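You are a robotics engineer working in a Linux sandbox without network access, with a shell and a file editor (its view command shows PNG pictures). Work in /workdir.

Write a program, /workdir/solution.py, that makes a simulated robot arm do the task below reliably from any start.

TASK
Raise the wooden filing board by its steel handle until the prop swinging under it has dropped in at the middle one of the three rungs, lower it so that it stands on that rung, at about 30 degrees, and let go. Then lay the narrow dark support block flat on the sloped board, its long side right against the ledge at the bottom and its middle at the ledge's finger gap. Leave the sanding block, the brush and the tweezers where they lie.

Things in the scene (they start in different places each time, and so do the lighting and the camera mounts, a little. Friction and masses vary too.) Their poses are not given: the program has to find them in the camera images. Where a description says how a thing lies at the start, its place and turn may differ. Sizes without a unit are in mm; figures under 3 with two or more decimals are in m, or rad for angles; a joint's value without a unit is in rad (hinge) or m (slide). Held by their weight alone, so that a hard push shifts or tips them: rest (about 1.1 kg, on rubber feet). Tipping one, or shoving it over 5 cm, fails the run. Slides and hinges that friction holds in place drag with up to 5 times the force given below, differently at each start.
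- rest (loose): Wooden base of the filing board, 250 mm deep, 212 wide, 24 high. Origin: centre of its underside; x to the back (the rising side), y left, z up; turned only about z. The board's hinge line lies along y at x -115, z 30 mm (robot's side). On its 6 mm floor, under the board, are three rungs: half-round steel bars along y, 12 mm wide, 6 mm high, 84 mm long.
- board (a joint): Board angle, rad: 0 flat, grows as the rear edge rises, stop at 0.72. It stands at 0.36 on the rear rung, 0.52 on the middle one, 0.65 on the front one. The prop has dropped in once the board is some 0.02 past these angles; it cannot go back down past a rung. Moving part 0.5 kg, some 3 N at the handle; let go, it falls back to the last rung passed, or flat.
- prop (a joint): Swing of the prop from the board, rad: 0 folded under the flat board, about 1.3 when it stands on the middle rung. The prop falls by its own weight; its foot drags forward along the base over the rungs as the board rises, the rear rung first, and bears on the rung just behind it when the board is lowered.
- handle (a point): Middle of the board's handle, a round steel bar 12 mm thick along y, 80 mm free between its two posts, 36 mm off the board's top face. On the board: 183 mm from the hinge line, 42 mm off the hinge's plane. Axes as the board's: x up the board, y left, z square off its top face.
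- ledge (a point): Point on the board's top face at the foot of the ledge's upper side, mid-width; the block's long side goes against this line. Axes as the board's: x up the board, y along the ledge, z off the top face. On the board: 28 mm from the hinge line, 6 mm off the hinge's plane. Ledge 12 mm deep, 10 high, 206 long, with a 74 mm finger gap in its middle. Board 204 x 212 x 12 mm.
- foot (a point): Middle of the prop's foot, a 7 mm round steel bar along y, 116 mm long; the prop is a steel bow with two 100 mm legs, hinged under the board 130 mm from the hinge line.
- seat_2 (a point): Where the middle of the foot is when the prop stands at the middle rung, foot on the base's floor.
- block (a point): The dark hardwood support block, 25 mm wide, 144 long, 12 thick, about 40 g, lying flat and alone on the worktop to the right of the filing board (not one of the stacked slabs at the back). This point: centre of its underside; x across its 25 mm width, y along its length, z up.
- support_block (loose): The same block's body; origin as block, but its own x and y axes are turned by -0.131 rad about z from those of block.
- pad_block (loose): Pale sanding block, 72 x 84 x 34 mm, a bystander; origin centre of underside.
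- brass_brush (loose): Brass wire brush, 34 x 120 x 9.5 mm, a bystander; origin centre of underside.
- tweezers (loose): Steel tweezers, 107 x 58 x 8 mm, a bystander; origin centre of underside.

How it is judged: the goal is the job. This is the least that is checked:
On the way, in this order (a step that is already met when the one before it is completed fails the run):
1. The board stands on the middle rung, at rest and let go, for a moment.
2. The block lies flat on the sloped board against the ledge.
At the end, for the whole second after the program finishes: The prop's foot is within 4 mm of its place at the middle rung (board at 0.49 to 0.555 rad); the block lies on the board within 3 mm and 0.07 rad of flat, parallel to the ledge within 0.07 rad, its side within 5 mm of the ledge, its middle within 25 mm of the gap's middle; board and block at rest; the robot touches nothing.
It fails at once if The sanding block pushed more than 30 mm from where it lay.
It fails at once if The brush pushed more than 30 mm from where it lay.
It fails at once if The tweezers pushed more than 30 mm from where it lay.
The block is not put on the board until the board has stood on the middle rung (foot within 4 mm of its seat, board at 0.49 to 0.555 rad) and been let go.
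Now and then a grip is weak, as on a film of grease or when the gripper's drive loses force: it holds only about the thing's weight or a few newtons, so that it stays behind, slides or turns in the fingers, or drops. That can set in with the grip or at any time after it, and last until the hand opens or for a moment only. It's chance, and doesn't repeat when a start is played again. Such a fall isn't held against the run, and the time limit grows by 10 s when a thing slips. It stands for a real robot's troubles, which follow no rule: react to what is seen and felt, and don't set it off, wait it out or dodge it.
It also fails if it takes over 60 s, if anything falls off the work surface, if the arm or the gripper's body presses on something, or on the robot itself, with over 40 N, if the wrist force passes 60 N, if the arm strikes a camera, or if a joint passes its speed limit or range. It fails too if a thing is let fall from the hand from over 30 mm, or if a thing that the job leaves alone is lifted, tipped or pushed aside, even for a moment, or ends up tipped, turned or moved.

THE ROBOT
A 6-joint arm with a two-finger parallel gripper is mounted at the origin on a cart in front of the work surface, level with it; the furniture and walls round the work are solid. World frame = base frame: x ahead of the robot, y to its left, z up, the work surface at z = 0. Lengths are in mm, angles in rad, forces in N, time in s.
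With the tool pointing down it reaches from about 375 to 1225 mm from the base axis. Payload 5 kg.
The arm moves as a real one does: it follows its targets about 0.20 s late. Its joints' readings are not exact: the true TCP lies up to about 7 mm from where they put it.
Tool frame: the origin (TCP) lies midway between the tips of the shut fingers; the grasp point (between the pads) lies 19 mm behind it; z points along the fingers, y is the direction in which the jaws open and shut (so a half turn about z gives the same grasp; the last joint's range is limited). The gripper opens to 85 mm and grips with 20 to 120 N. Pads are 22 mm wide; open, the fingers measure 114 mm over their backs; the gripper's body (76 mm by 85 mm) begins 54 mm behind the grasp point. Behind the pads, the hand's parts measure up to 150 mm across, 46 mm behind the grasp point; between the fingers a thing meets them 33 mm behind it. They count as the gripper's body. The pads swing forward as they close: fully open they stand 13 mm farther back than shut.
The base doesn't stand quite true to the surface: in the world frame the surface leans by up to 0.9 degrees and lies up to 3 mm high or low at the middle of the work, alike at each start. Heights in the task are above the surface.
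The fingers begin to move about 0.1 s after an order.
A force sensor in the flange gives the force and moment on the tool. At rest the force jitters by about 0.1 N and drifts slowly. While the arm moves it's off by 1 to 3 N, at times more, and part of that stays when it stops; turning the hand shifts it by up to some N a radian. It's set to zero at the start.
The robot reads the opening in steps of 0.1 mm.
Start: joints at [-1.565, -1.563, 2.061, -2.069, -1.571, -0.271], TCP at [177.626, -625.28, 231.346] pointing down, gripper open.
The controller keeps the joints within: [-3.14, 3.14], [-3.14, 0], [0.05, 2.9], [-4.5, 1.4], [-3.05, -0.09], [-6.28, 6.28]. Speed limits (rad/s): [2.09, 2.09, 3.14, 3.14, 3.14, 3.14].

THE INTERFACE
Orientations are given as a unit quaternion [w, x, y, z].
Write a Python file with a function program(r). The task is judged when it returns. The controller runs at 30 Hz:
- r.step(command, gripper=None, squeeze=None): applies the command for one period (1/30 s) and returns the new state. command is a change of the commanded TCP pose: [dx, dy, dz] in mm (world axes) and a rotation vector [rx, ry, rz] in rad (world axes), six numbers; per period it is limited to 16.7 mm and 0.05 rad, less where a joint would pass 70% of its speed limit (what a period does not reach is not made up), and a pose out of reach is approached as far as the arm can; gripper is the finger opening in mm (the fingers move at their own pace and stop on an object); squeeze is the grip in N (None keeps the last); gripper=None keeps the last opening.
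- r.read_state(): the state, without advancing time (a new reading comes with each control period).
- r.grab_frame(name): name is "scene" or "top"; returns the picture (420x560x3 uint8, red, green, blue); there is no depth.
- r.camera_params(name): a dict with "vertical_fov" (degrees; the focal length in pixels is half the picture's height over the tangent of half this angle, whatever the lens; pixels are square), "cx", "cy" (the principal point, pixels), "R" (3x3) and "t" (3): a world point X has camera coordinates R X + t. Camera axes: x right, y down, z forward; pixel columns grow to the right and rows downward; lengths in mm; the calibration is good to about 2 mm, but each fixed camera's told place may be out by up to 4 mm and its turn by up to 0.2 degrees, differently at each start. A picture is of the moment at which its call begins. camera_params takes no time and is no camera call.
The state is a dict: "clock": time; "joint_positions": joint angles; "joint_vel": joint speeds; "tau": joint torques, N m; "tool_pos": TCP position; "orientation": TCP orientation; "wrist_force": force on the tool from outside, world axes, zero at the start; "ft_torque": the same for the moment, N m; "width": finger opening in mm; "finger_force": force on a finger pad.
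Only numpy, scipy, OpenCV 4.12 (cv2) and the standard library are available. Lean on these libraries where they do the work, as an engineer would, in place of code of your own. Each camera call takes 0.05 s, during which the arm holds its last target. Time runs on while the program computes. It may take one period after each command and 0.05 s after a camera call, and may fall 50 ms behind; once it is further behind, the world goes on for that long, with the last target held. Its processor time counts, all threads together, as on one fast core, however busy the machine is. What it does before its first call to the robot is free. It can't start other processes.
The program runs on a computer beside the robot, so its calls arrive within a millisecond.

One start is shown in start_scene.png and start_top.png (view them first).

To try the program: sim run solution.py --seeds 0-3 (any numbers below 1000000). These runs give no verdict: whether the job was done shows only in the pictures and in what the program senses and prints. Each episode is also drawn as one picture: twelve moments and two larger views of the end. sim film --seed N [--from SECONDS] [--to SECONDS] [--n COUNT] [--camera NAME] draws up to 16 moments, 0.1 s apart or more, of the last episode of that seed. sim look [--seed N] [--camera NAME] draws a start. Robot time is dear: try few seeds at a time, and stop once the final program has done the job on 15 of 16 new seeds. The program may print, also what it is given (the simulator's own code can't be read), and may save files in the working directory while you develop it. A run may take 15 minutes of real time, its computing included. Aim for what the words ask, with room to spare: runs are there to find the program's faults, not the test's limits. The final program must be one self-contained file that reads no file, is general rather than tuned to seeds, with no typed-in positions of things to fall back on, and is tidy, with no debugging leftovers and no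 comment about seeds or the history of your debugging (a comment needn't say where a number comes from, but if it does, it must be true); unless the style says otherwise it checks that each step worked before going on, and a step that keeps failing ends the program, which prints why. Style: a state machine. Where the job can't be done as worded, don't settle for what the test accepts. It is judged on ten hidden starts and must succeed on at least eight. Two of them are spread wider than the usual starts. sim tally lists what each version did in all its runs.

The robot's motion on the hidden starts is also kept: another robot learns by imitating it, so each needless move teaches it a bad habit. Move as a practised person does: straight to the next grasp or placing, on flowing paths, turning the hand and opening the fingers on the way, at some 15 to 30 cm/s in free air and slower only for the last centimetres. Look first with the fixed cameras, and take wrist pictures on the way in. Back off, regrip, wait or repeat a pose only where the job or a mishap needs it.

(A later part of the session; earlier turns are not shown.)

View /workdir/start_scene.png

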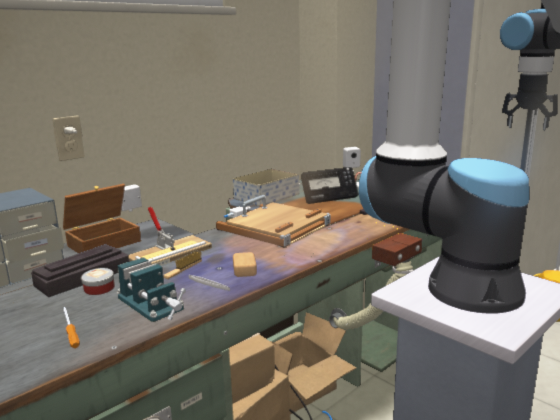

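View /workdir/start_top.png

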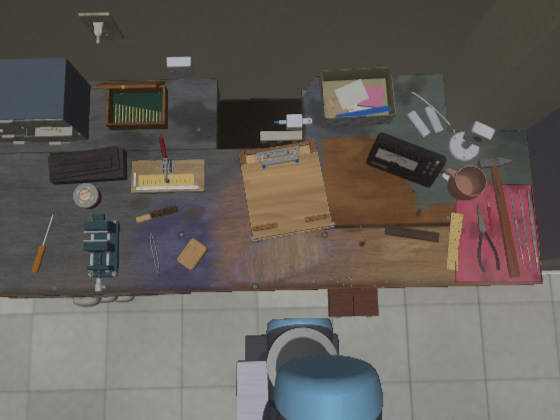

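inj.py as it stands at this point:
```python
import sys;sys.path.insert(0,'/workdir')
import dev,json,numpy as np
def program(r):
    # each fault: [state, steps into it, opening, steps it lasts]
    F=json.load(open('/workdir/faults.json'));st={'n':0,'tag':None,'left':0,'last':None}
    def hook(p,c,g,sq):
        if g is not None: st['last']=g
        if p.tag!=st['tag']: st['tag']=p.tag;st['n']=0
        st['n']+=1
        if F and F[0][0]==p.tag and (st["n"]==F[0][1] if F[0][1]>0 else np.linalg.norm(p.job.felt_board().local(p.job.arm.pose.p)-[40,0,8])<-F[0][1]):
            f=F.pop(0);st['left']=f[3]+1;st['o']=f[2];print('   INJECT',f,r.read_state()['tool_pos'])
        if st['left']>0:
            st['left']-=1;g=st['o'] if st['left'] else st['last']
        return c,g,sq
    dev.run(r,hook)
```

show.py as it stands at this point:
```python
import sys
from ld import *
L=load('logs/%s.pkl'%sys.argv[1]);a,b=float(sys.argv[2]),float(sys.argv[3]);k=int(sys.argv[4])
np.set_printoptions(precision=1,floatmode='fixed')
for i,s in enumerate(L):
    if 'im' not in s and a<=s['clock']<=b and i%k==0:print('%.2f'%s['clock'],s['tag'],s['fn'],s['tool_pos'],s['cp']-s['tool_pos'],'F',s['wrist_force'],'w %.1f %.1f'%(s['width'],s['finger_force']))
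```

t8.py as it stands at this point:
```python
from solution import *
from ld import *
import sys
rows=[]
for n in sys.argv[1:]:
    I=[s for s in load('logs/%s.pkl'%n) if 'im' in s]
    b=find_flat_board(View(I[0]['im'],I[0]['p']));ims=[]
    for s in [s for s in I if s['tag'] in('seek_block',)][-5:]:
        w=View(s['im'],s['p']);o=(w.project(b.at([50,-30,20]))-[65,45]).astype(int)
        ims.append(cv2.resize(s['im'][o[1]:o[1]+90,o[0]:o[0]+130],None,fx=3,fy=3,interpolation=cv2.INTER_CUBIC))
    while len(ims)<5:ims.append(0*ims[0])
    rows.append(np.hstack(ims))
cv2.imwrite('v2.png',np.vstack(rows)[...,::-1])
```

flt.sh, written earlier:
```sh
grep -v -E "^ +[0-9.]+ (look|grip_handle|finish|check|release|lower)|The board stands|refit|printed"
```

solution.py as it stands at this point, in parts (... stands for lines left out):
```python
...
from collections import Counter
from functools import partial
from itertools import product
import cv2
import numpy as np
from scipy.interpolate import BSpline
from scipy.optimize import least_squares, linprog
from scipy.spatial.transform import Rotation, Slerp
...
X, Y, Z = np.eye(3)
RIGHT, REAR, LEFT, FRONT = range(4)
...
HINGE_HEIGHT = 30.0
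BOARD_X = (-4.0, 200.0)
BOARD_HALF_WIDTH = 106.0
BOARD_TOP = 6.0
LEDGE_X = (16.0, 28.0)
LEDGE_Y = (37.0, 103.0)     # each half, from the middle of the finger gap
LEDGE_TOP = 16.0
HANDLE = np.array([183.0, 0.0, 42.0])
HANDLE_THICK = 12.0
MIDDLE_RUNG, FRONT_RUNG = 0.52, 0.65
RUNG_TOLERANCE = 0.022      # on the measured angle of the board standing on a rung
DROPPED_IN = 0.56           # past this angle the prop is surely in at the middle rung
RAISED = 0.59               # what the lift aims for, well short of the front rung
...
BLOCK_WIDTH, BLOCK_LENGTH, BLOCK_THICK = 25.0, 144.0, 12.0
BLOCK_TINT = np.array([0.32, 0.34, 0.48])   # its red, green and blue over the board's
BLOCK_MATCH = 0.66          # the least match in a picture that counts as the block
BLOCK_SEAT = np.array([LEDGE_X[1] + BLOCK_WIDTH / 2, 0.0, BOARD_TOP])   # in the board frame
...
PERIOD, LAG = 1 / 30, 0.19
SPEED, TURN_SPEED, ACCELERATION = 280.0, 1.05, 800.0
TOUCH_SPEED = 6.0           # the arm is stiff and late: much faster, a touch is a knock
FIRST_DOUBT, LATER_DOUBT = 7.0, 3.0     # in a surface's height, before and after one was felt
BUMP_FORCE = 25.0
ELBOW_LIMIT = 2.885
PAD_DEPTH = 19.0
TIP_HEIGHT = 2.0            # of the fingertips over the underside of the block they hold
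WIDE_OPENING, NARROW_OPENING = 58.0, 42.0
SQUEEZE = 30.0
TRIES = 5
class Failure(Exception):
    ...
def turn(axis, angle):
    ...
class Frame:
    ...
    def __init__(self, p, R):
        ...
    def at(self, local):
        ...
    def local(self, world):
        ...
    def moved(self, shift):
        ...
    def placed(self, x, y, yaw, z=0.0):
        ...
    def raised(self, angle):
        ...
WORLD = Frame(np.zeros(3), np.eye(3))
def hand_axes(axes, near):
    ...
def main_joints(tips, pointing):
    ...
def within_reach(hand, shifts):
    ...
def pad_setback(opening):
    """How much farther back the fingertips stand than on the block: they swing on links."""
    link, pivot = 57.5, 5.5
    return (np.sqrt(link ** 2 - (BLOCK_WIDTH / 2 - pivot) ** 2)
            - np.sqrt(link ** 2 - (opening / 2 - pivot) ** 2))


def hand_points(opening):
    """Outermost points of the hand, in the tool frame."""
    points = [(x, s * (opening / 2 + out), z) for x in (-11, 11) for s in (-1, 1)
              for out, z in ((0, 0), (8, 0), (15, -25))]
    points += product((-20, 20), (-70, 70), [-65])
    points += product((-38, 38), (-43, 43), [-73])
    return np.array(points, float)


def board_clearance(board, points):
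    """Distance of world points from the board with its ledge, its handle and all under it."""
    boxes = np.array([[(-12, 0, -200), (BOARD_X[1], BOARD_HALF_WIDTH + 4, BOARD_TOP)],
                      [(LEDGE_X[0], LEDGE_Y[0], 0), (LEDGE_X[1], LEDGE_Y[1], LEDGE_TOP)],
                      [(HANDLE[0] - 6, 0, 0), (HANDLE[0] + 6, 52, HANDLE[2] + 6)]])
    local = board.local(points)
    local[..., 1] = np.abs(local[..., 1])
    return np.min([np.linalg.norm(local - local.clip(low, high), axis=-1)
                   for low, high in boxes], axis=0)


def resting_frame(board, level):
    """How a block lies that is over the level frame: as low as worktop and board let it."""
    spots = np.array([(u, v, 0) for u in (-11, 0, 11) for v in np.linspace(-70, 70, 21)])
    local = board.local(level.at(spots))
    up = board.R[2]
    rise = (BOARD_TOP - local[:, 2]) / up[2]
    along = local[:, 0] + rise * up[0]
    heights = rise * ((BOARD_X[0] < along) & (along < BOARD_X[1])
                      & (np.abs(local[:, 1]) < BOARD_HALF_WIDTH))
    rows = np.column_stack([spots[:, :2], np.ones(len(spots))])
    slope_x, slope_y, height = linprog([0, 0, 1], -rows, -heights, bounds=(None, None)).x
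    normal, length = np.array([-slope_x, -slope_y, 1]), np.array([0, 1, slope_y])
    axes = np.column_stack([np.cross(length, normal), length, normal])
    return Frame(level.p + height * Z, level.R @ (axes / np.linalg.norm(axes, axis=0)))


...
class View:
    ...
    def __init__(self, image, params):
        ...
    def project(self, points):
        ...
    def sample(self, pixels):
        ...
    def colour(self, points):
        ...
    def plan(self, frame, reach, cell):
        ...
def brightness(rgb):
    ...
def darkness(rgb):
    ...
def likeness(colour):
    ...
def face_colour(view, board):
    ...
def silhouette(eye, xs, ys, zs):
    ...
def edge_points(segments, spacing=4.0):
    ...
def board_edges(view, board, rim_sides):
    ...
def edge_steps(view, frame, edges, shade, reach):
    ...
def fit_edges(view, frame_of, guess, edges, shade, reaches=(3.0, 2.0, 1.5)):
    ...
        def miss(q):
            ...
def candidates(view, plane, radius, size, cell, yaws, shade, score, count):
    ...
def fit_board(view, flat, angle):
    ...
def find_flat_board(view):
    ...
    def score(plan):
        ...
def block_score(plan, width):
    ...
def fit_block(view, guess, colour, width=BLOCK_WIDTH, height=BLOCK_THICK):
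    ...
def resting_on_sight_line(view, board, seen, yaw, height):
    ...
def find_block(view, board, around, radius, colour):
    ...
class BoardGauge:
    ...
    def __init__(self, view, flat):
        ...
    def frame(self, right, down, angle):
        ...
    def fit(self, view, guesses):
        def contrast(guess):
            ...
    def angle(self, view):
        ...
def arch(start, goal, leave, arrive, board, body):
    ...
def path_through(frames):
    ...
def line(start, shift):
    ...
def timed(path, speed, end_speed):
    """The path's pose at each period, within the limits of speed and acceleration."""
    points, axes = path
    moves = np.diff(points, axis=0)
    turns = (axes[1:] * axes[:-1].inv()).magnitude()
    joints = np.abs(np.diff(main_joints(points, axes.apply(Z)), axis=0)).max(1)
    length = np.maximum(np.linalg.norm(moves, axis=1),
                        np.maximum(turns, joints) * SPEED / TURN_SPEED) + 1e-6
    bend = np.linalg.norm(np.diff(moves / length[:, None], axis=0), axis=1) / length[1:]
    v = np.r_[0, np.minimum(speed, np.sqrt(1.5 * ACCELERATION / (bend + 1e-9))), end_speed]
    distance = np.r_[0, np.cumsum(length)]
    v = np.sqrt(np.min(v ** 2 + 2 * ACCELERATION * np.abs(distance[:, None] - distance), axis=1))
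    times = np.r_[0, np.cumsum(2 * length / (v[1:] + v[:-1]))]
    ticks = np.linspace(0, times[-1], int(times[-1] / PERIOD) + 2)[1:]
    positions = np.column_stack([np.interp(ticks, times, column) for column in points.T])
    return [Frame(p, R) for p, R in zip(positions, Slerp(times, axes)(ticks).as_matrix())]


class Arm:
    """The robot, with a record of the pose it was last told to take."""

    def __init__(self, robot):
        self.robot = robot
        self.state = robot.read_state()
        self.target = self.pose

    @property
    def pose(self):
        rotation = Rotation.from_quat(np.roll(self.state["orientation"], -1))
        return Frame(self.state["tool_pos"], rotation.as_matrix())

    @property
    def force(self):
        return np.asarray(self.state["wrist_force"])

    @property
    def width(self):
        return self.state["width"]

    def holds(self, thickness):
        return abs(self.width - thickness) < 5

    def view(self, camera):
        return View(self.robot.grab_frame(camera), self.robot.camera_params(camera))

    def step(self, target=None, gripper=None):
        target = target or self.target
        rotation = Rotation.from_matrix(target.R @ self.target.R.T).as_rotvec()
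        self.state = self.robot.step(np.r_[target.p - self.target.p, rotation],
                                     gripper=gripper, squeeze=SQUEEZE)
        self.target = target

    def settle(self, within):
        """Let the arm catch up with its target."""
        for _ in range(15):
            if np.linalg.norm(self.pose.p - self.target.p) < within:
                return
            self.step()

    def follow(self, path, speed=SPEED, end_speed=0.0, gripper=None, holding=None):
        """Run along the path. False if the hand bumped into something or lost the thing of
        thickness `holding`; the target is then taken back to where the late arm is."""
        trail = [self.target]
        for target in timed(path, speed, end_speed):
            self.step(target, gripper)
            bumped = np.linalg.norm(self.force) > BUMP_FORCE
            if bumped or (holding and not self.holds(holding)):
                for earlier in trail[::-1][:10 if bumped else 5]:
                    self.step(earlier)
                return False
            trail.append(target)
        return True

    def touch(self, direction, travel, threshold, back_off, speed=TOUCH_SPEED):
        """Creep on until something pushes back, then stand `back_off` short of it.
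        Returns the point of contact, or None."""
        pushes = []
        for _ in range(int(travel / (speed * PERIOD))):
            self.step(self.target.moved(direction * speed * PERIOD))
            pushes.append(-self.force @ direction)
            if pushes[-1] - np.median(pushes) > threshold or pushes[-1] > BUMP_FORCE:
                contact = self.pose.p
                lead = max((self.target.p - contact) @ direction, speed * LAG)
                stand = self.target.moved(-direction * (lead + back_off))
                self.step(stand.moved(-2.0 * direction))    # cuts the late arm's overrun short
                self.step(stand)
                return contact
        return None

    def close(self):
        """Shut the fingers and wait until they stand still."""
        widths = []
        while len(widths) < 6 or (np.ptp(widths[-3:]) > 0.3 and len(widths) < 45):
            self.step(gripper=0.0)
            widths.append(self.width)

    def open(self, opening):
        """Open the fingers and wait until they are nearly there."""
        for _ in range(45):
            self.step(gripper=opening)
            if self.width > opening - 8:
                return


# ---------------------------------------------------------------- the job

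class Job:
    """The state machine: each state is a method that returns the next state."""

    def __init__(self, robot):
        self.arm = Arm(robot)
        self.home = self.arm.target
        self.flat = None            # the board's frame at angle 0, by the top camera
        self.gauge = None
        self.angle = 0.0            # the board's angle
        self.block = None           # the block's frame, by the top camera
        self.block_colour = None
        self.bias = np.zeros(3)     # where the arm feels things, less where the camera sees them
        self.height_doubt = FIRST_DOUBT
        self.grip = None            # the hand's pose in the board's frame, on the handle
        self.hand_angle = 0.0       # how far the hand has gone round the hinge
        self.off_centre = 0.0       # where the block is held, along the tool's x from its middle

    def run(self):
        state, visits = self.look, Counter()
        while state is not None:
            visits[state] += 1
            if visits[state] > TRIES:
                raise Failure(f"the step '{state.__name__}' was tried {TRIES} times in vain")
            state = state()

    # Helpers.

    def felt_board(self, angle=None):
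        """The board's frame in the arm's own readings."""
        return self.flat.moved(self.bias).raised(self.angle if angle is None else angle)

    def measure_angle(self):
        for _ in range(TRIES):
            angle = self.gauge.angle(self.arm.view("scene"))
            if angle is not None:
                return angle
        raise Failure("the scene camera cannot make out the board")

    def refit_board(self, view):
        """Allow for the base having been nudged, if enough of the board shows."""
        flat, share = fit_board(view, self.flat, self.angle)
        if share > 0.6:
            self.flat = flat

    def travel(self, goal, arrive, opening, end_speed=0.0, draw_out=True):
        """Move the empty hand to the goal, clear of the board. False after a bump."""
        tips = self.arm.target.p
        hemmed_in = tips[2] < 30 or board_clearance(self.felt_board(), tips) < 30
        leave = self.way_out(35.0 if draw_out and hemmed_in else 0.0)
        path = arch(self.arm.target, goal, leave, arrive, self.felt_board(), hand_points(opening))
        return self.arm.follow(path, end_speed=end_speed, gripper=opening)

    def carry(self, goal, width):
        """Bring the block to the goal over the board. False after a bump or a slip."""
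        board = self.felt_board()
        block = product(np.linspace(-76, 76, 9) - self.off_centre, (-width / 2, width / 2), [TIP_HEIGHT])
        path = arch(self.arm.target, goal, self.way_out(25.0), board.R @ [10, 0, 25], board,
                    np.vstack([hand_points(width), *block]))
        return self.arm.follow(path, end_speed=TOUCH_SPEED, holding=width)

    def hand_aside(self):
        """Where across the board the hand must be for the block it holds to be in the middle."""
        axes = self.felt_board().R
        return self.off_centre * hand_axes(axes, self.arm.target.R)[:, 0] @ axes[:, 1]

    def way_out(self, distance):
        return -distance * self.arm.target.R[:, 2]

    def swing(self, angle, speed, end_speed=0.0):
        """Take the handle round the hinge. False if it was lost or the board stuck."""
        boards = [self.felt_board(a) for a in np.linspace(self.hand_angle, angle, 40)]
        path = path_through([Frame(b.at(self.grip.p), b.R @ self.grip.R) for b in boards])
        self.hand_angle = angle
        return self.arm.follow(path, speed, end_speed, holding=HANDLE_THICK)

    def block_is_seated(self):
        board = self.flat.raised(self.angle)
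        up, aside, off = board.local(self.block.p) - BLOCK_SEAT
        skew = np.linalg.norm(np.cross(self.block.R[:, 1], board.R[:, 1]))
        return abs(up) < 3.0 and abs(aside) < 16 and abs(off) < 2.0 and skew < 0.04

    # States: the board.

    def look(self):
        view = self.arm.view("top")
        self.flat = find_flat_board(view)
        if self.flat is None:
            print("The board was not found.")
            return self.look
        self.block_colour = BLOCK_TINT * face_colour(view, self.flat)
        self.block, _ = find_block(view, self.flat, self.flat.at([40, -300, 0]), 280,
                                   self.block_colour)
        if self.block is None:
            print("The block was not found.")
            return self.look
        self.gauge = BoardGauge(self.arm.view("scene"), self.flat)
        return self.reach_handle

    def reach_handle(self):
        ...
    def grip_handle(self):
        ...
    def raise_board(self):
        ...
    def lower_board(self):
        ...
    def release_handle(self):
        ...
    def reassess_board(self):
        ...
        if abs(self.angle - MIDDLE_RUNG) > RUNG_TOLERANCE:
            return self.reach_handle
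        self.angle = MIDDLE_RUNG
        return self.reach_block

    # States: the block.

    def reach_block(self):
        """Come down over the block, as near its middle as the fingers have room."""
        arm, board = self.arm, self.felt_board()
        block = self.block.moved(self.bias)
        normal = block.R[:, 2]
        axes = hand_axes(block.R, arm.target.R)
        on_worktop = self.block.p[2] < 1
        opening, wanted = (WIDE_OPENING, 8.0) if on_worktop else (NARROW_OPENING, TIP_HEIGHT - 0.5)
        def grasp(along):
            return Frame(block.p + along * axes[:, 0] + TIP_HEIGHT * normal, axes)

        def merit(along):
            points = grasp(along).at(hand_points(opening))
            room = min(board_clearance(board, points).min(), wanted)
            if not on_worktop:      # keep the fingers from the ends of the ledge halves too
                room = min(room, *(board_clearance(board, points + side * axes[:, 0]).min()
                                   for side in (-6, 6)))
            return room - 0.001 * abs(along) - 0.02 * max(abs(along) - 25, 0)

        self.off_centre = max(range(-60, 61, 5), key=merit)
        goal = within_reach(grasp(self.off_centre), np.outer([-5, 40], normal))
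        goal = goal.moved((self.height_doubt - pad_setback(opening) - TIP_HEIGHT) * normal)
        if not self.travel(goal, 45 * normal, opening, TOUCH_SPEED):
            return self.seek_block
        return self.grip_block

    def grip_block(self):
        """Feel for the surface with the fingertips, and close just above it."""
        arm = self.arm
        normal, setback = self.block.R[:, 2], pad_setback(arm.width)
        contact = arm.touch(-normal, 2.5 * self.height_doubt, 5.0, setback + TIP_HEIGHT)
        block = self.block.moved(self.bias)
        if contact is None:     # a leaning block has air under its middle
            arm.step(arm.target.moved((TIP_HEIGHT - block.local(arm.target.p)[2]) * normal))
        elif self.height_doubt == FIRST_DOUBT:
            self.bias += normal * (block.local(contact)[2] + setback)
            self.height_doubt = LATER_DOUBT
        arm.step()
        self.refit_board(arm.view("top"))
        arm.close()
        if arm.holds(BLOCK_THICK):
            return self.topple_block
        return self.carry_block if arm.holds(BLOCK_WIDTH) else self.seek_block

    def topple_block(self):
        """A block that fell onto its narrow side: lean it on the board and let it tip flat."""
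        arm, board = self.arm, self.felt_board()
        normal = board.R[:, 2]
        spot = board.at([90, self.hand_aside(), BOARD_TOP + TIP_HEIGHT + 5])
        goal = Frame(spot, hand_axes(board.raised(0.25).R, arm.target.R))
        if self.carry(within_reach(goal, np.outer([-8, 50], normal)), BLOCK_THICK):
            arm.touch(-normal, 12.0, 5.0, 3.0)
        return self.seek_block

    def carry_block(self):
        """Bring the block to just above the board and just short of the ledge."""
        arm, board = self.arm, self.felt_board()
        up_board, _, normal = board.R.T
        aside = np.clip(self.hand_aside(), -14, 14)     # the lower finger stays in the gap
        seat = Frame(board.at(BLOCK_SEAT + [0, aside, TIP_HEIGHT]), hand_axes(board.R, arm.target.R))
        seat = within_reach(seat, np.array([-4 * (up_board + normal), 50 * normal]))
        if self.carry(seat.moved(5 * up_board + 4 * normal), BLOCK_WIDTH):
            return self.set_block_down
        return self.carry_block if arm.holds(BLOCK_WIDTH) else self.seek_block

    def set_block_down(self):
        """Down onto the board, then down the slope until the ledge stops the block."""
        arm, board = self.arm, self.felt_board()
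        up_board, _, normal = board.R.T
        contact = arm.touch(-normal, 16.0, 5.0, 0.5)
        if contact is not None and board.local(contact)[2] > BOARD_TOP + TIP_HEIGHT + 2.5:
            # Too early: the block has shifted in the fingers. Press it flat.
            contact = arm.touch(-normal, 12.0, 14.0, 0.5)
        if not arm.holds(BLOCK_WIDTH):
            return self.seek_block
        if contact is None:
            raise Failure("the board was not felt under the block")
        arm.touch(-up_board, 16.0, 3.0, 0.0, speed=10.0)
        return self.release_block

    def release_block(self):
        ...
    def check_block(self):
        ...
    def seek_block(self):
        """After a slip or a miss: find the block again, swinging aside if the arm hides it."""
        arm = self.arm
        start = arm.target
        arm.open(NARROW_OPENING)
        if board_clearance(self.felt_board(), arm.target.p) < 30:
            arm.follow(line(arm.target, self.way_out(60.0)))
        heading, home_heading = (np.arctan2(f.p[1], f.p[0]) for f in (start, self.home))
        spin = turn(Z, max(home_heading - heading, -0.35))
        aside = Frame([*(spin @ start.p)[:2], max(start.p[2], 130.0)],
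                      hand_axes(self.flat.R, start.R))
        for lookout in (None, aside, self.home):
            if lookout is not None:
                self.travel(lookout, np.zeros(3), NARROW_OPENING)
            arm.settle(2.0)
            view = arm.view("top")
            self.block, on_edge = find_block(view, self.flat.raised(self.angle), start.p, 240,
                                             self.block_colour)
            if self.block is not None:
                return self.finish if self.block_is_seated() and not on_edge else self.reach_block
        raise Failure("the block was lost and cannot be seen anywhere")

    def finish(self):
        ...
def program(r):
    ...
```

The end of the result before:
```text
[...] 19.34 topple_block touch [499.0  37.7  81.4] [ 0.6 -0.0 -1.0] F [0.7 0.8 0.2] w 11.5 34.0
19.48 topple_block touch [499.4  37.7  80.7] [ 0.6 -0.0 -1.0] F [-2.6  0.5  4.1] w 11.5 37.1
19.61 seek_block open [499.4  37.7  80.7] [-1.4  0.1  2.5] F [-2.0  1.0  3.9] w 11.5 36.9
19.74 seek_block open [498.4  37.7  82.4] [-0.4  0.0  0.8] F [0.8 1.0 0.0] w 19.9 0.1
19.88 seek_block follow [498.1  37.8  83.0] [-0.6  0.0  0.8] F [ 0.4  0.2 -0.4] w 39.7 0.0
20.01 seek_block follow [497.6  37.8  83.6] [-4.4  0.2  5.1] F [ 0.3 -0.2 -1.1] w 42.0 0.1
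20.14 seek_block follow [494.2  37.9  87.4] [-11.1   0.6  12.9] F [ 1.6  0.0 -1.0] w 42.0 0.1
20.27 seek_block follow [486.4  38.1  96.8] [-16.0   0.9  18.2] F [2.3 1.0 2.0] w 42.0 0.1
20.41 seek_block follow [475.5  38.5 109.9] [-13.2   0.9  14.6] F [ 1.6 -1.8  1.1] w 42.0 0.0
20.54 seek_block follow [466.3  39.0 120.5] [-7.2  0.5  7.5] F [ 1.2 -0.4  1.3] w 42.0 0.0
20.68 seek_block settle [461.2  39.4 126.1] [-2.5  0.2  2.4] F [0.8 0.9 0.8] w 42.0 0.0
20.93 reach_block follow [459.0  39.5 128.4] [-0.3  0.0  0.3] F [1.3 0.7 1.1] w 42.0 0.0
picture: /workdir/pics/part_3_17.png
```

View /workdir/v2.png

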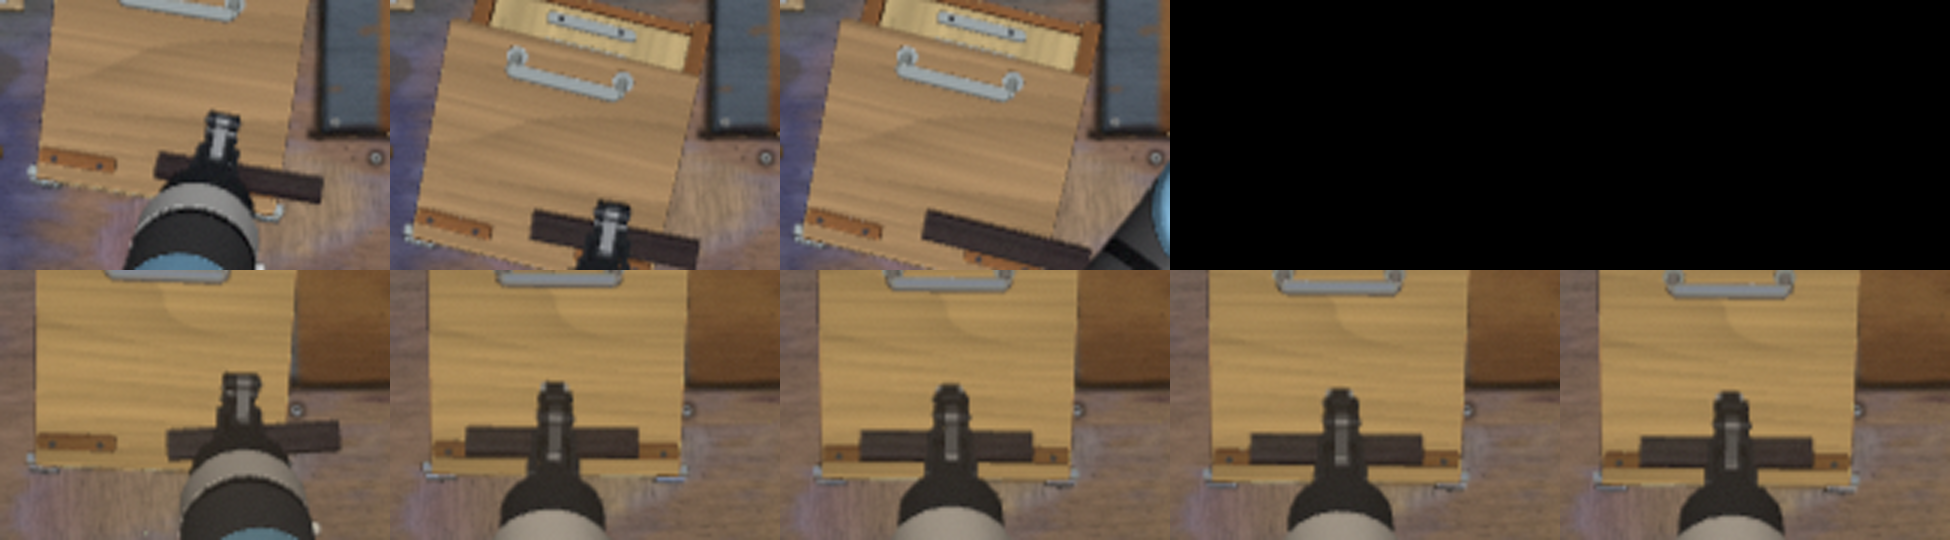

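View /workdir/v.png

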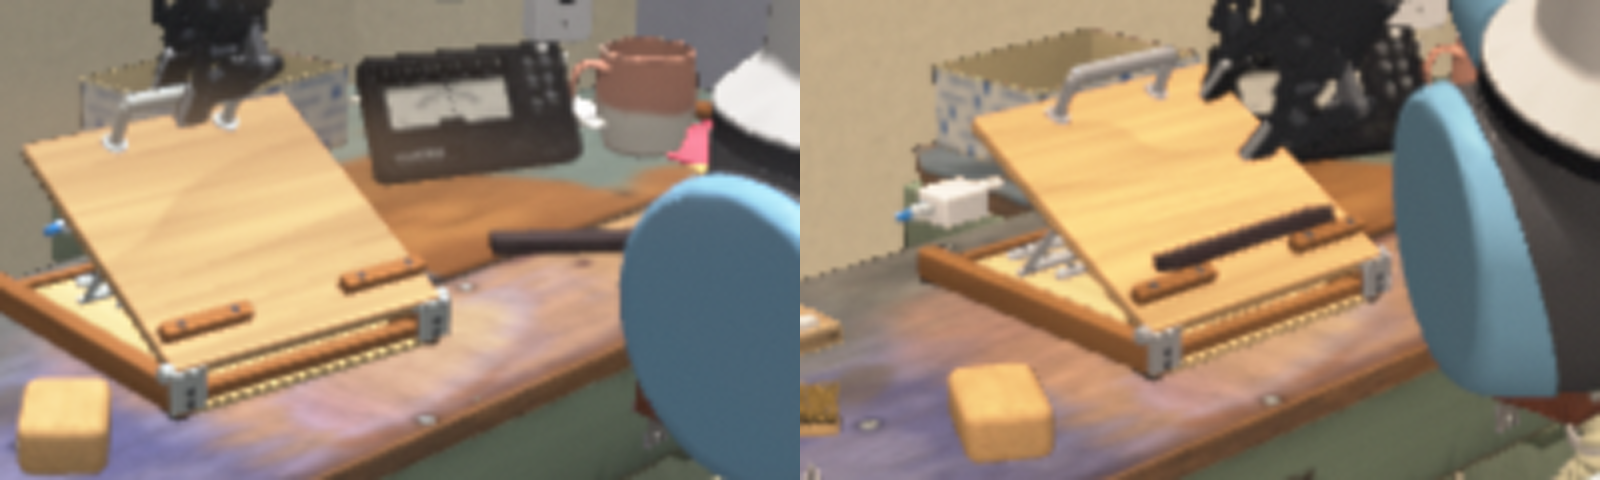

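```bash
cd /workdir; python3 -c "
import cv2,numpy as np
im=cv2.imread('pics/part_3_17.png');print(im.shape);h,w=im.shape[0]//4,im.shape[1]//4
T=[cv2.resize(im[i*h+int(.38*h):i*h+int(.64*h),j*w+int(.38*w):j*w+int(.66*w)],None,fx=5,fy=5,interpolation=cv2.INTER_CUBIC) for i in range(4) for j in range(4)]
cv2.imwrite('v.png',np.vstack([np.hstack(T[i:i+4]) for i in range(0,16,4)]))"
```

View /workdir/v.png

```text
(900, 1200, 3)
```

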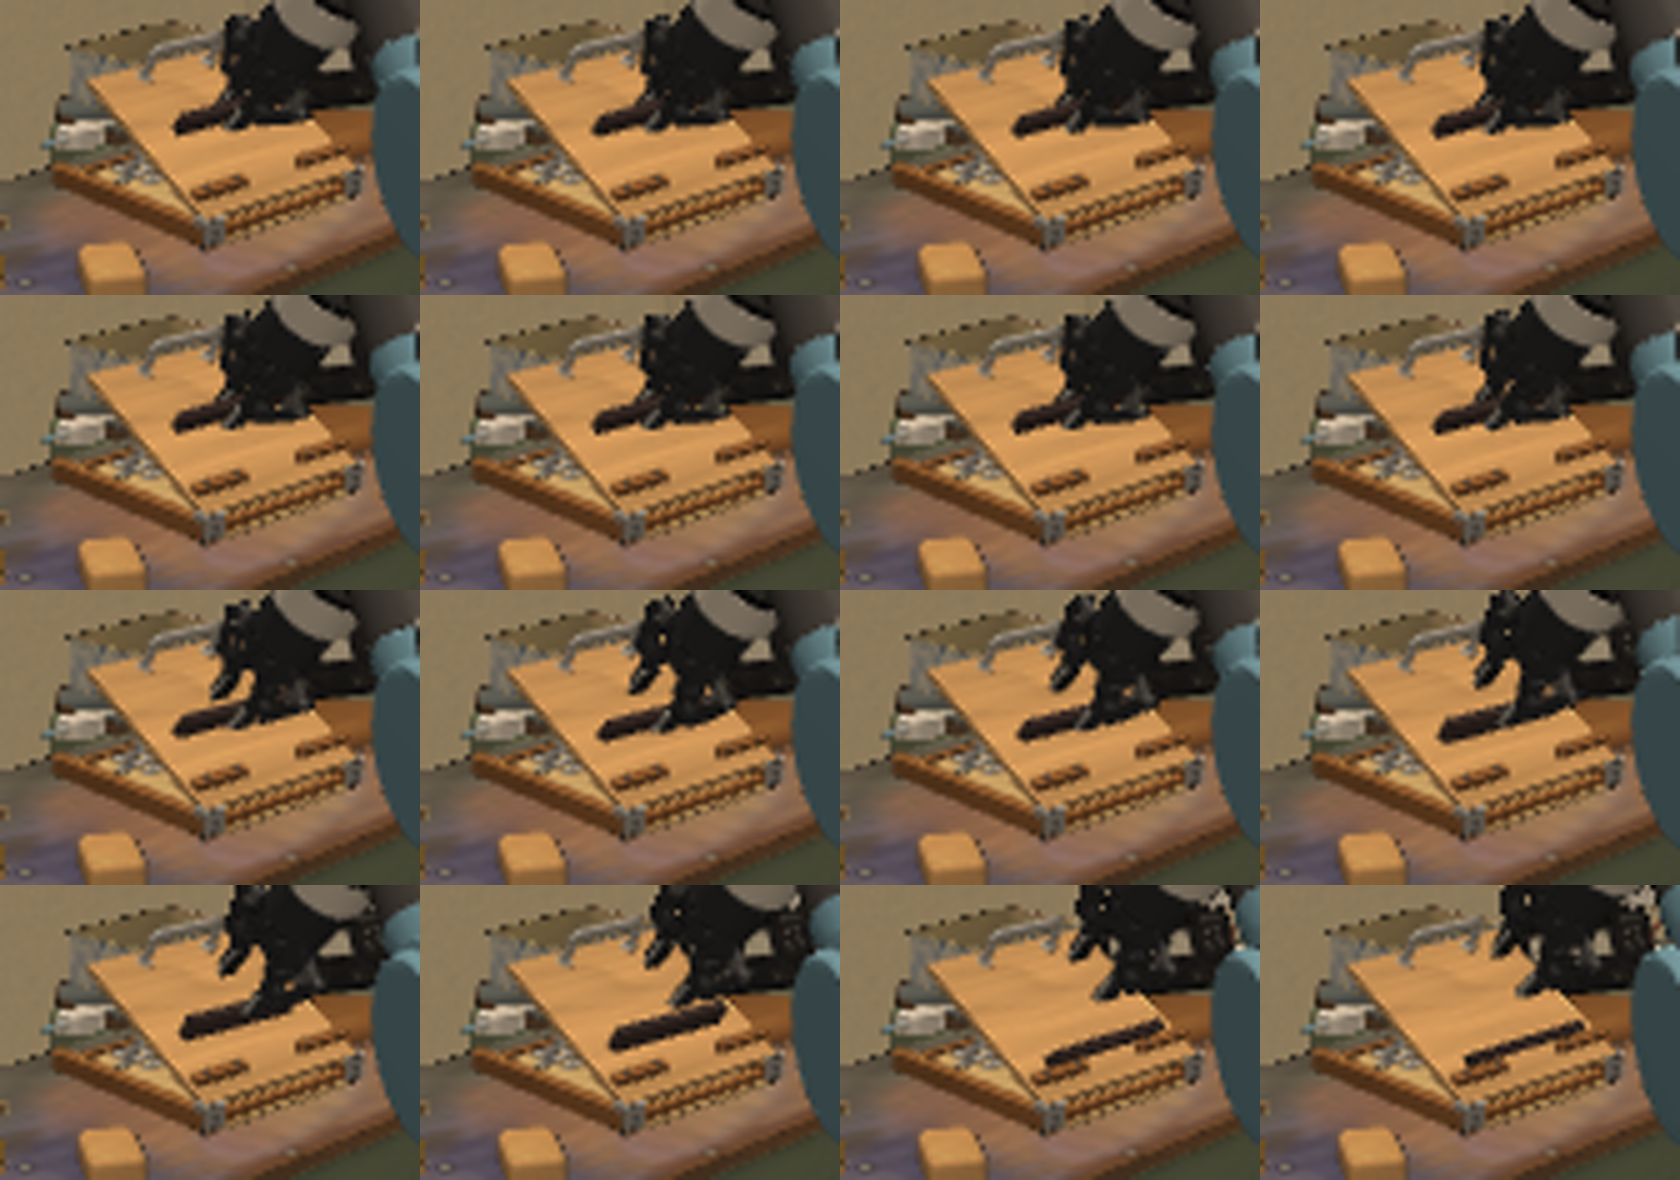

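```bash
cd /workdir; python3 - <<'E'
s=open('solution.py').read()
def R(a,b):
    global s
    assert s.count(a)==1,a
    s=s.replace(a,b)
def B(a,b,new):
    global s
    i=s.index(a);j=s.index(b,i);s=s[:i]+new+s[j:]
R("board.at([90, self.hand_aside()","board.at([132, self.hand_aside()")
R("lean it on the board and let it tip flat","lean it high on the board to tip flat")
B("        def grasp(along):","        goal = goal.moved(",'''        # The fingers' whole way in as they close, with a margin to either side.
        sweep = np.vstack([hand_points(width) + side * X for side in (-6, 6)
                           for width in np.linspace(BLOCK_THICK, opening, 4)])

        def grasp(along):
            return Frame(block.p + along * axes[:, 0] + TIP_HEIGHT * normal, axes)

        def room(along):
            return min(board_clearance(board, grasp(along).at(sweep)).min(), wanted)

        self.off_centre = max(range(-60, 61, 5), key=lambda along: (
            room(along) - 0.001 * abs(along) - 0.02 * max(abs(along) - 25, 0)))
        if room(self.off_centre) == 0 and not on_worktop:
            raise Failure("the block has fallen where the fingers have no room to take it")
        goal = within_reach(grasp(self.off_centre), np.outer([-5, 40], normal))
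''')
R("""            view = arm.view("top")
            self.block, on_edge""","""            view = arm.view("top")
            self.refit_board(view)
            self.block, on_edge""")
open('solution.py','w').write(s)
E
sim run inj.py --seeds 12,17| sh flt.sh
```

```text
seed 12: ran (32.27 s, 0.93 s of it while the program computed)
  peaks (forces smoothed over 0.04 s; joint_speed as a share of its limit): {'wrist_N': 22.82, 'joint_speed': 0.55}
    log 281_5455
    0.24 reach_handle
    4.74 raise_board
         measure_angle 0.5828613889606885
         touch after 2.6 at [578.603  97.614 140.17 ] bias [-3.839  0.506  0.   ]
         measure_angle 0.5203457062865356
    7.64 reach_block
    9.51 grip_block
         touch after 9.6 at [ 462.872 -204.674   -7.228] bias [-3.839  0.506  0.   ]
    11.89 carry_block
         hand_aside 0.0
       INJECT ['carry_block', -150, 27, 3] [464.849 -21.824 104.472]
    13.53 seek_block
         seat err [ -8.719 -70.484   0.   ] skew -0.012
    14.15 reach_block
    15.05 grip_block
         touch after 3.5 at [459.257  97.606  46.8  ] bias [-3.839  0.506 -2.646]
    16.37 topple_block
         hand_aside 55.00000000000001
         touch after 5.6 at [552.317 156.782  99.319] bias [-3.839  0.506 -2.646]
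    19.50 seek_block
         seat err [ 199.793  -36.62  -178.152] skew -0.117
    20.76 reach_block
    22.66 grip_block
         touch after None at None bias [-3.839  0.506 -2.646]
    24.61 seek_block
    FAIL the block was lost and cannot be seen anywhere
seed 17: stopped at 32.67 s: the force at the wrist passed 60 N (32.67 s, 0.57 s of it while the program computed)
  peaks (forces smoothed over 0.04 s; joint_speed as a share of its limit): {'wrist_N': 79.13, 'joint_speed': 0.51}
    log 626_5273
    0.37 reach_handle
    4.67 raise_board
         measure_angle 0.589334271783929
         touch after 2.9 at [570.475  34.31  140.048] bias [0. 0. 0.]
         measure_angle 0.52780651011396
    7.63 reach_block
    9.60 grip_block
         touch after 9.6 at [ 502.145 -317.126   -7.216] bias [0. 0. 0.]
    11.98 carry_block
         hand_aside 0.0
       INJECT ['carry_block', -150, 27, 3] [474.235 -97.043 105.076]
    13.75 seek_block
         seat err [-14.364 -76.844  -0.   ] skew -0.086
    14.34 reach_block
    15.41 grip_block
         touch after None at None bias [ 0.     0.    -2.634]
    17.09 carry_block
         hand_aside -45.0
    19.26 set_block_down
         touch after 6.3 at [462.139  25.407  54.889] bias [ 0.     0.    -2.634]
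         touch after None at None bias [ 0.     0.    -2.634]
         seat err [-11.006   0.141   0.   ] skew 0.015
    23.24 seek_block
         seat err [-11.321  32.013  -0.   ] skew -0.000
    23.36 reach_block
    24.26 grip_block
         touch after 3.1 at [450.699  58.318  45.519] bias [ 0.     0.    -2.634]
    25.41 topple_block
         hand_aside -14.999999999999998
         touch after 4.5 at [535.714  21.168 100.342] bias [ 0.     0.    -2.634]
    28.48 seek_block
         seat err [-92.757   1.771 -10.649] skew -0.068
    31.30 reach_block
seed 12 drawn, picture: /workdir/pics/film_48_12.png
seed 17 drawn, picture: /workdir/pics/film_48_17.png
2 run
```

```bash
cd /workdir; python3 show.py 626_5273 32 33 2; python3 t8.py 281_5455 626_5273
```

View /workdir/pics/film_48_17.png

```text
32.00 reach_block follow [461.9 -84.8 106.3] [-26.8  42.3 -11.8] F [ 0.9 -0.2  1.1] w 57.9 0.0
32.07 reach_block follow [452.7 -69.5 102.0] [-26.9  42.3 -12.8] F [ 0.9 -0.7  1.9] w 57.9 0.0
32.13 reach_block follow [443.4 -54.2  97.5] [-26.8  42.0 -14.2] F [ 0.9 -1.7  1.6] w 57.9 0.0
32.20 reach_block follow [434.2 -39.0  92.5] [-26.5  41.4 -16.4] F [2.6 0.5 1.6] w 57.9 0.0
32.27 reach_block follow [425.0 -23.9  86.9] [-25.8  40.2 -19.8] F [1.7 0.1 0.0] w 57.9 0.0
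32.33 reach_block follow [416.1  -9.2  80.3] [-24.3  37.6 -24.9] F [ 2.0 -0.1 -0.0] w 57.9 0.0
32.40 reach_block follow [407.6   4.8  72.0] [-21.4  32.8 -31.7] F [1.0 1.4 1.9] w 57.9 0.0
32.47 reach_block follow [400.0  17.4  61.5] [-16.8  25.1 -36.3] F [0.8 0.1 3.9] w 57.9 0.0
32.53 reach_block follow [393.7  27.7  48.8] [-11.7  16.8 -36.0] F [-0.2  0.3  0.2] w 57.9 0.0
32.60 reach_block follow [389.0  35.0  35.3] [ -7.5  10.2 -31.7] F [-0.1  1.1  1.2] w 57.9 0.0
```

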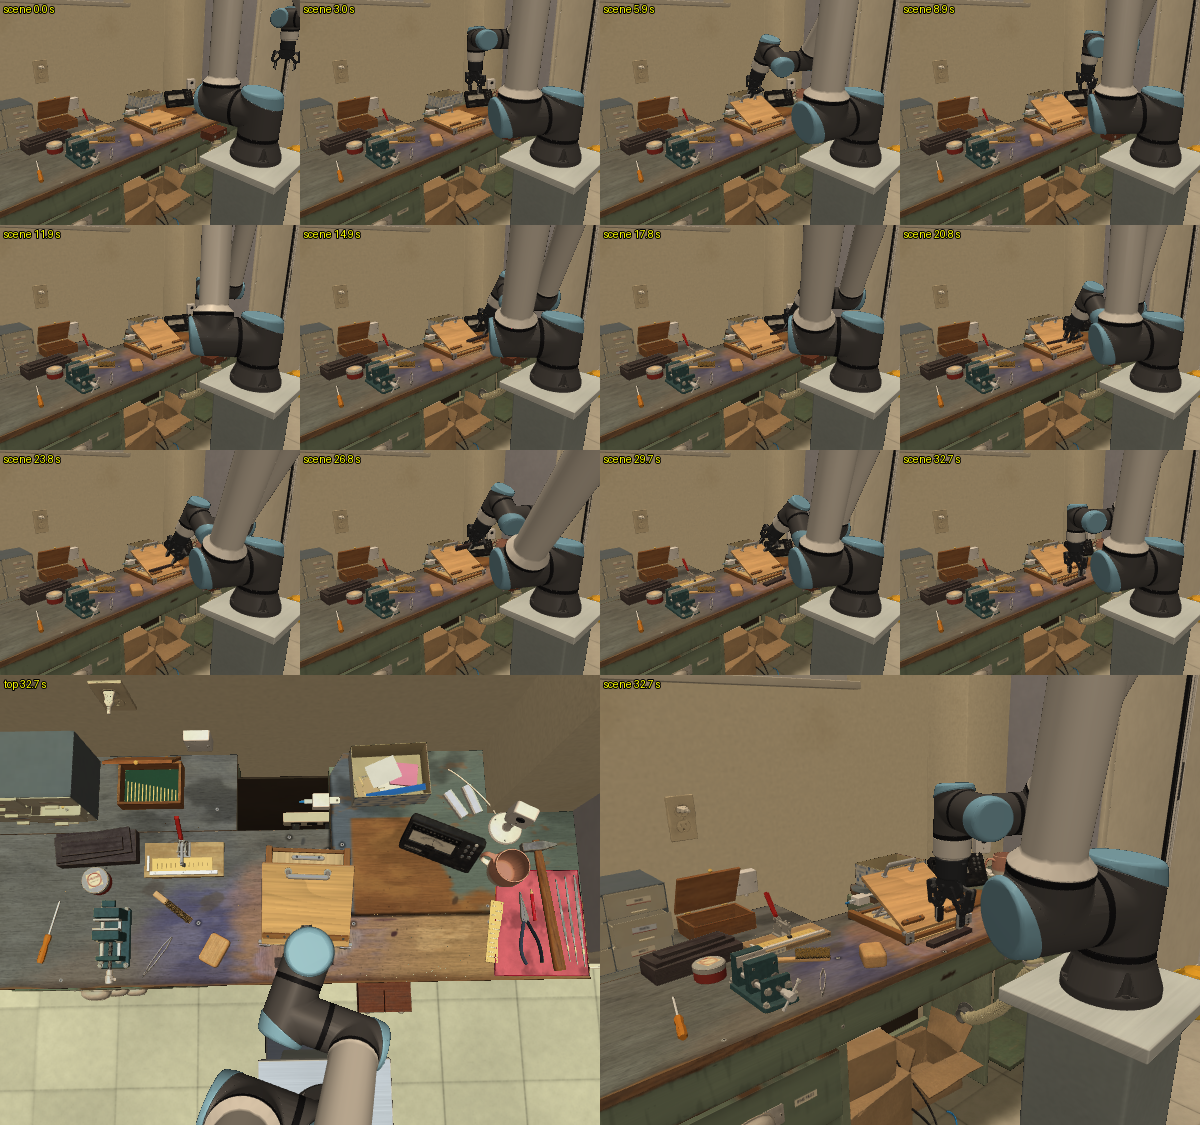

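```bash
cd /workdir; python3 - <<'E'
s=open('solution.py').read()
def R(a,b):
    global s
    assert s.count(a)==1,a
    s=s.replace(a,b)
def B(a,b,new):
    global s
    i=s.index(a);j=s.index(b,i);s=s[:i]+new+s[j:]
B("def board_clearance(","def resting_frame",'''def board_clearance(board, points):
    """Distance of world points from the board, its ledge, its handle and its base."""
    base = board.raised(-np.arcsin(board.R[2, 0]))
    boxes = [(base, (-12, 0, -60), (238, BOARD_HALF_WIDTH + 4, 0)),
             (board, (BOARD_X[0], 0, -100), (BOARD_X[1], BOARD_HALF_WIDTH + 4, BOARD_TOP)),
             (board, (LEDGE_X[0], LEDGE_Y[0], 0), (LEDGE_X[1], LEDGE_Y[1], LEDGE_TOP)),
             (board, (HANDLE[0] - 6, 0, 0), (HANDLE[0] + 6, 52, HANDLE[2] + 6))]
    distances = []
    for frame, low, high in boxes:
        local = frame.local(points)
        local[..., 1] = np.abs(local[..., 1])
        distances.append(np.linalg.norm(local - local.clip(low, high), axis=-1))
    return np.min(distances, axis=0)


''')
R('''def hand_points(opening):
    """Outermost points of the hand, in the tool frame."""
    points = [(x, s * (opening / 2 + out), z) for x in (-11, 11) for s in (-1, 1)
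              for out, z in ((0, 0), (8, 0), (15, -25))]
    points += product((-20, 20), (-70, 70), [-65])
    points += product((-38, 38), (-43, 43), [-73])
    return np.array(points, float)
''','''def finger_points(opening):
    """Outermost points of the fingers, in the tool frame."""
    return np.array([(x, s * (opening / 2 + out), z) for x in (-11, 11) for s in (-1, 1)
                     for out, z in ((0, 0), (8, 0), (15, -25))])


def hand_points(opening):
    """The same with the knuckles and the gripper's body."""
    return np.vstack([finger_points(opening), *product((-20, 20), (-70, 70), [-65]),
                      *product((-38, 38), (-43, 43), [-73])])
''')
B("    def reach_block(self):","    def grip_block",'''    def reach_block(self):
        """Come down over the block, as near its middle as the hand has room."""
        arm, board = self.arm, self.felt_board()
        block = self.block.moved(self.bias)
        normal = block.R[:, 2]
        axes = hand_axes(block.R, arm.target.R)
        on_worktop = self.block.p[2] < 1
        wanted = 8.0 if on_worktop else TIP_HEIGHT - 0.5

        def grasp(along):
            return Frame(block.p + along * axes[:, 0] + TIP_HEIGHT * normal, axes)

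        def room(along, opening, points_of):
            """Over the fingers' whole way in as they close, with a margin to either side."""
            sweep = np.vstack([points_of(width) + side * X for side in (-6, 6)
                               for width in np.linspace(BLOCK_THICK, opening, 4)])
            return min(board_clearance(board, grasp(along).at(sweep)).min(), wanted)

        def merit(choice):
            along, opening = choice
            return room(along, opening, hand_points) - 0.001 * abs(along) - 0.02 * max(abs(along) - 25, 0)

        openings = (WIDE_OPENING, NARROW_OPENING) if on_worktop else (NARROW_OPENING,)
        self.off_centre, opening = max(product(range(-60, 61, 5), openings), key=merit)
        if room(self.off_centre, opening, finger_points) == 0:
            raise Failure("the block lies where the fingers have no room to take it")
        goal = within_reach(grasp(self.off_centre), np.outer([-5, 40], normal))
        goal = goal.moved((self.height_doubt - pad_setback(opening) - TIP_HEIGHT) * normal)
        if not self.travel(goal, 55 * normal, opening, TOUCH_SPEED):
            return self.seek_block
        return self.grip_block

''')
B("        if arm.holds(BLOCK_THICK):\n            return self.topple_block","    def carry_block",'''        if arm.holds(BLOCK_THICK) or (arm.holds(BLOCK_WIDTH) and self.block_is_perched()):
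            return self.lay_block_flat
        return self.carry_block if arm.holds(BLOCK_WIDTH) else self.seek_block

    def lay_block_flat(self):
        """A block that fell askew or onto its narrow side goes back to the clear spot it came
        from, to be taken afresh. One held by its narrow side is leant over so as to tip flat."""
        arm, board = self.arm, self.felt_board()
        on_edge = arm.holds(BLOCK_THICK)
        spot = self.clear_spot.moved(self.bias)
        goals = []
        for lean in (-0.65, 0.65) if on_edge else (0.0,):
            axes = hand_axes(spot.raised(lean).R, arm.target.R)
            tips = spot.p + self.off_centre * axes[:, 0] + 20 * Z
            goals.append(within_reach(Frame(tips, axes), np.outer([-15, 40], Z)))
        goal = max(goals, key=lambda g: min(board_clearance(board, g.at(hand_points(25))).min(), 15)
                   - 200 * g.R[2, 2] ** 2 * on_edge * -1 * -1)
        if self.carry(goal, BLOCK_THICK if on_edge else BLOCK_WIDTH, 40 * Z):
            arm.touch(-Z, 25.0, 5.0, 12.0 if on_edge else 4.0)
            arm.settle(3.0)
        return self.seek_block

''')
B("        goal = max(goals, key=","        if self.carry(goal, BLOCK_THICK if",'''        goal = min(goals, key=lambda g: (board_clearance(board, g.at(hand_points(25))).min() < 10,
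                                         round(-g.R[2, 2], 2), np.hypot(*g.at([0, 0, -100])[:2])))
''')
R("        if self.carry(goal, BLOCK_THICK if","        if self.carry(goal, BLOCK_THICK if")
R("        goal = min(goals, key","        # Clear of the board first, then leaning fully, then leaning towards the robot.\n        goal = min(goals, key")
B("    def carry(self, goal, width):","    def way_out(self",'''    def carry(self, goal, width, arrive):
        """Bring the block, held across `width`, to the goal. False after a bump or a slip."""
        block = product(np.linspace(-76, 76, 9) - self.off_centre, (-width / 2, width / 2), [TIP_HEIGHT])
        path = arch(self.arm.target, goal, self.way_out(25.0), arrive, self.felt_board(),
                    np.vstack([hand_points(width), *block]))
        return self.arm.follow(path, end_speed=TOUCH_SPEED, holding=width)

''')
B("        up_board, _, normal = board.R.T\n        aside","            return self.set_block_down",'''        up_board, across, normal = board.R.T
        axes = hand_axes(board.R, arm.target.R)
        aside = np.clip(self.off_centre * axes[:, 0] @ across, -14, 14)     # stay in the gap
        seat = Frame(board.at(BLOCK_SEAT + [0, aside, TIP_HEIGHT]), axes)
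        seat = within_reach(seat, np.array([-4 * (up_board + normal), 50 * normal]))
        if self.carry(seat.moved(5 * up_board + 4 * normal), BLOCK_WIDTH, 10 * up_board + 25 * normal):
''')
R("    # States: the board.",'''    def block_is_perched(self):
        """Whether the block was seen overlapping the ledge, so cannot be lying flat."""
        return self.block.p[2] > 1 and (self.flat.raised(self.angle).local(self.block.p)[0]
                                        < BLOCK_SEAT[0] - 5)

    # States: the board.''')
R("        self.gauge = BoardGauge(","        self.clear_spot = self.block\n        self.gauge = BoardGauge(")
R("        self.block_colour = None\n","        self.block_colour = None\n        self.clear_spot = None      # where the block lay at the start\n")
R("""        if board_clearance(self.felt_board(), arm.target.p) < 30:
            arm.follow(line(arm.target, self.way_out(60.0)))
""","""        if self.hemmed_in():
            arm.follow(line(arm.target, self.way_out(60.0)))
""")
R("""        tips = self.arm.target.p
        hemmed_in = tips[2] < 30 or board_clearance(self.felt_board(), tips) < 30
        leave = self.way_out(35.0 if draw_out and hemmed_in else 0.0)
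""","""        leave = self.way_out(35.0 if draw_out and self.hemmed_in() else 0.0)
""")
R("    def way_out(self",'''    def hemmed_in(self):
        tips = self.arm.target.p
        return tips[2] < 25 or board_clearance(self.felt_board(), tips) < 35

    def way_out(self''')
R("start.p, 240,","start.p, 200,")
open('solution.py','w').write(s)
E
sim run inj.py --seeds 12,17| sh flt.sh
```

```text
seed 12: stopped at 24.74 s: the force at the wrist passed 60 N (24.74 s, 0.33 s of it while the program computed)
  peaks (forces smoothed over 0.04 s; joint_speed as a share of its limit): {'wrist_N': 63.16, 'joint_speed': 0.58}
    log 281_5455
    0.20 reach_handle
    4.70 raise_board
         measure_angle 0.5827537971489128
         touch after 2.5 at [578.605  97.615 140.178] bias [-3.839  0.506  0.   ]
         measure_angle 0.5204803187633846
    7.60 reach_block
    9.47 grip_block
         touch after 9.6 at [ 462.877 -204.677   -7.225] bias [-3.839  0.506  0.   ]
    11.85 carry_block
       INJECT ['carry_block', -150, 27, 3] [464.858 -21.838 104.474]
    13.48 seek_block
         seat err [ -9.69  -70.019  -0.   ] skew -0.013
    14.05 reach_block
    15.05 grip_block
         touch after 3.3 at [458.881  97.761  46.514] bias [-3.839  0.506 -2.643]
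    16.33 lay_block_flat
         touch after 13.2 at [ 498.779 -162.997    4.189] bias [-3.839  0.506 -2.643]
    21.60 seek_block
         seat err [  -5.334 -309.313  -60.704] skew -0.505
    23.06 reach_block
    24.43 grip_block
seed 17: ran (32.88 s, 0.47 s of it while the program computed)
  peaks (forces smoothed over 0.04 s; joint_speed as a share of its limit): {'wrist_N': 19.35, 'joint_speed': 0.49}
    log 626_5273
    0.38 reach_handle
    4.67 raise_board
         measure_angle 0.589344674816998
         touch after 2.9 at [570.475  34.31  140.049] bias [0. 0. 0.]
         measure_angle 0.5273684311244463
    7.64 reach_block
    9.61 grip_block
         touch after 9.6 at [ 502.145 -317.126   -7.216] bias [0. 0. 0.]
    11.99 carry_block
       INJECT ['carry_block', -150, 27, 3] [474.231 -97.064 105.076]
    13.76 seek_block
         seat err [-13.677 -78.578  -0.   ] skew 0.015
    14.31 reach_block
    15.47 grip_block
         touch after None at None bias [ 0.     0.    -2.634]
    17.23 lay_block_flat
         touch after 12.9 at [ 505.666 -362.065    4.497] bias [ 0.     0.    -2.634]
    22.28 seek_block
         seat err [  17.505 -357.391  -73.781] skew -0.226
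    23.43 reach_block
    24.83 grip_block
         touch after 2.7 at [ 482.929 -318.244   -6.968] bias [ 0.     0.    -2.634]
    25.95 carry_block
    27.85 set_block_down
         touch after 4.5 at [458.956  41.668  56.486] bias [ 0.     0.    -2.634]
         touch after 6.3 at [453.204  42.054  53.79 ] bias [ 0.     0.    -2.634]
         seat err [-0.114  2.341 -0.   ] skew 0.002
         measure_angle 0.5194106208853009
    DONE 30.8 bias [ 0.     0.    -2.634]
seed 12 drawn, picture: /workdir/pics/film_50_12.png
seed 17 drawn, picture: /workdir/pics/film_50_17.png
2 run
```

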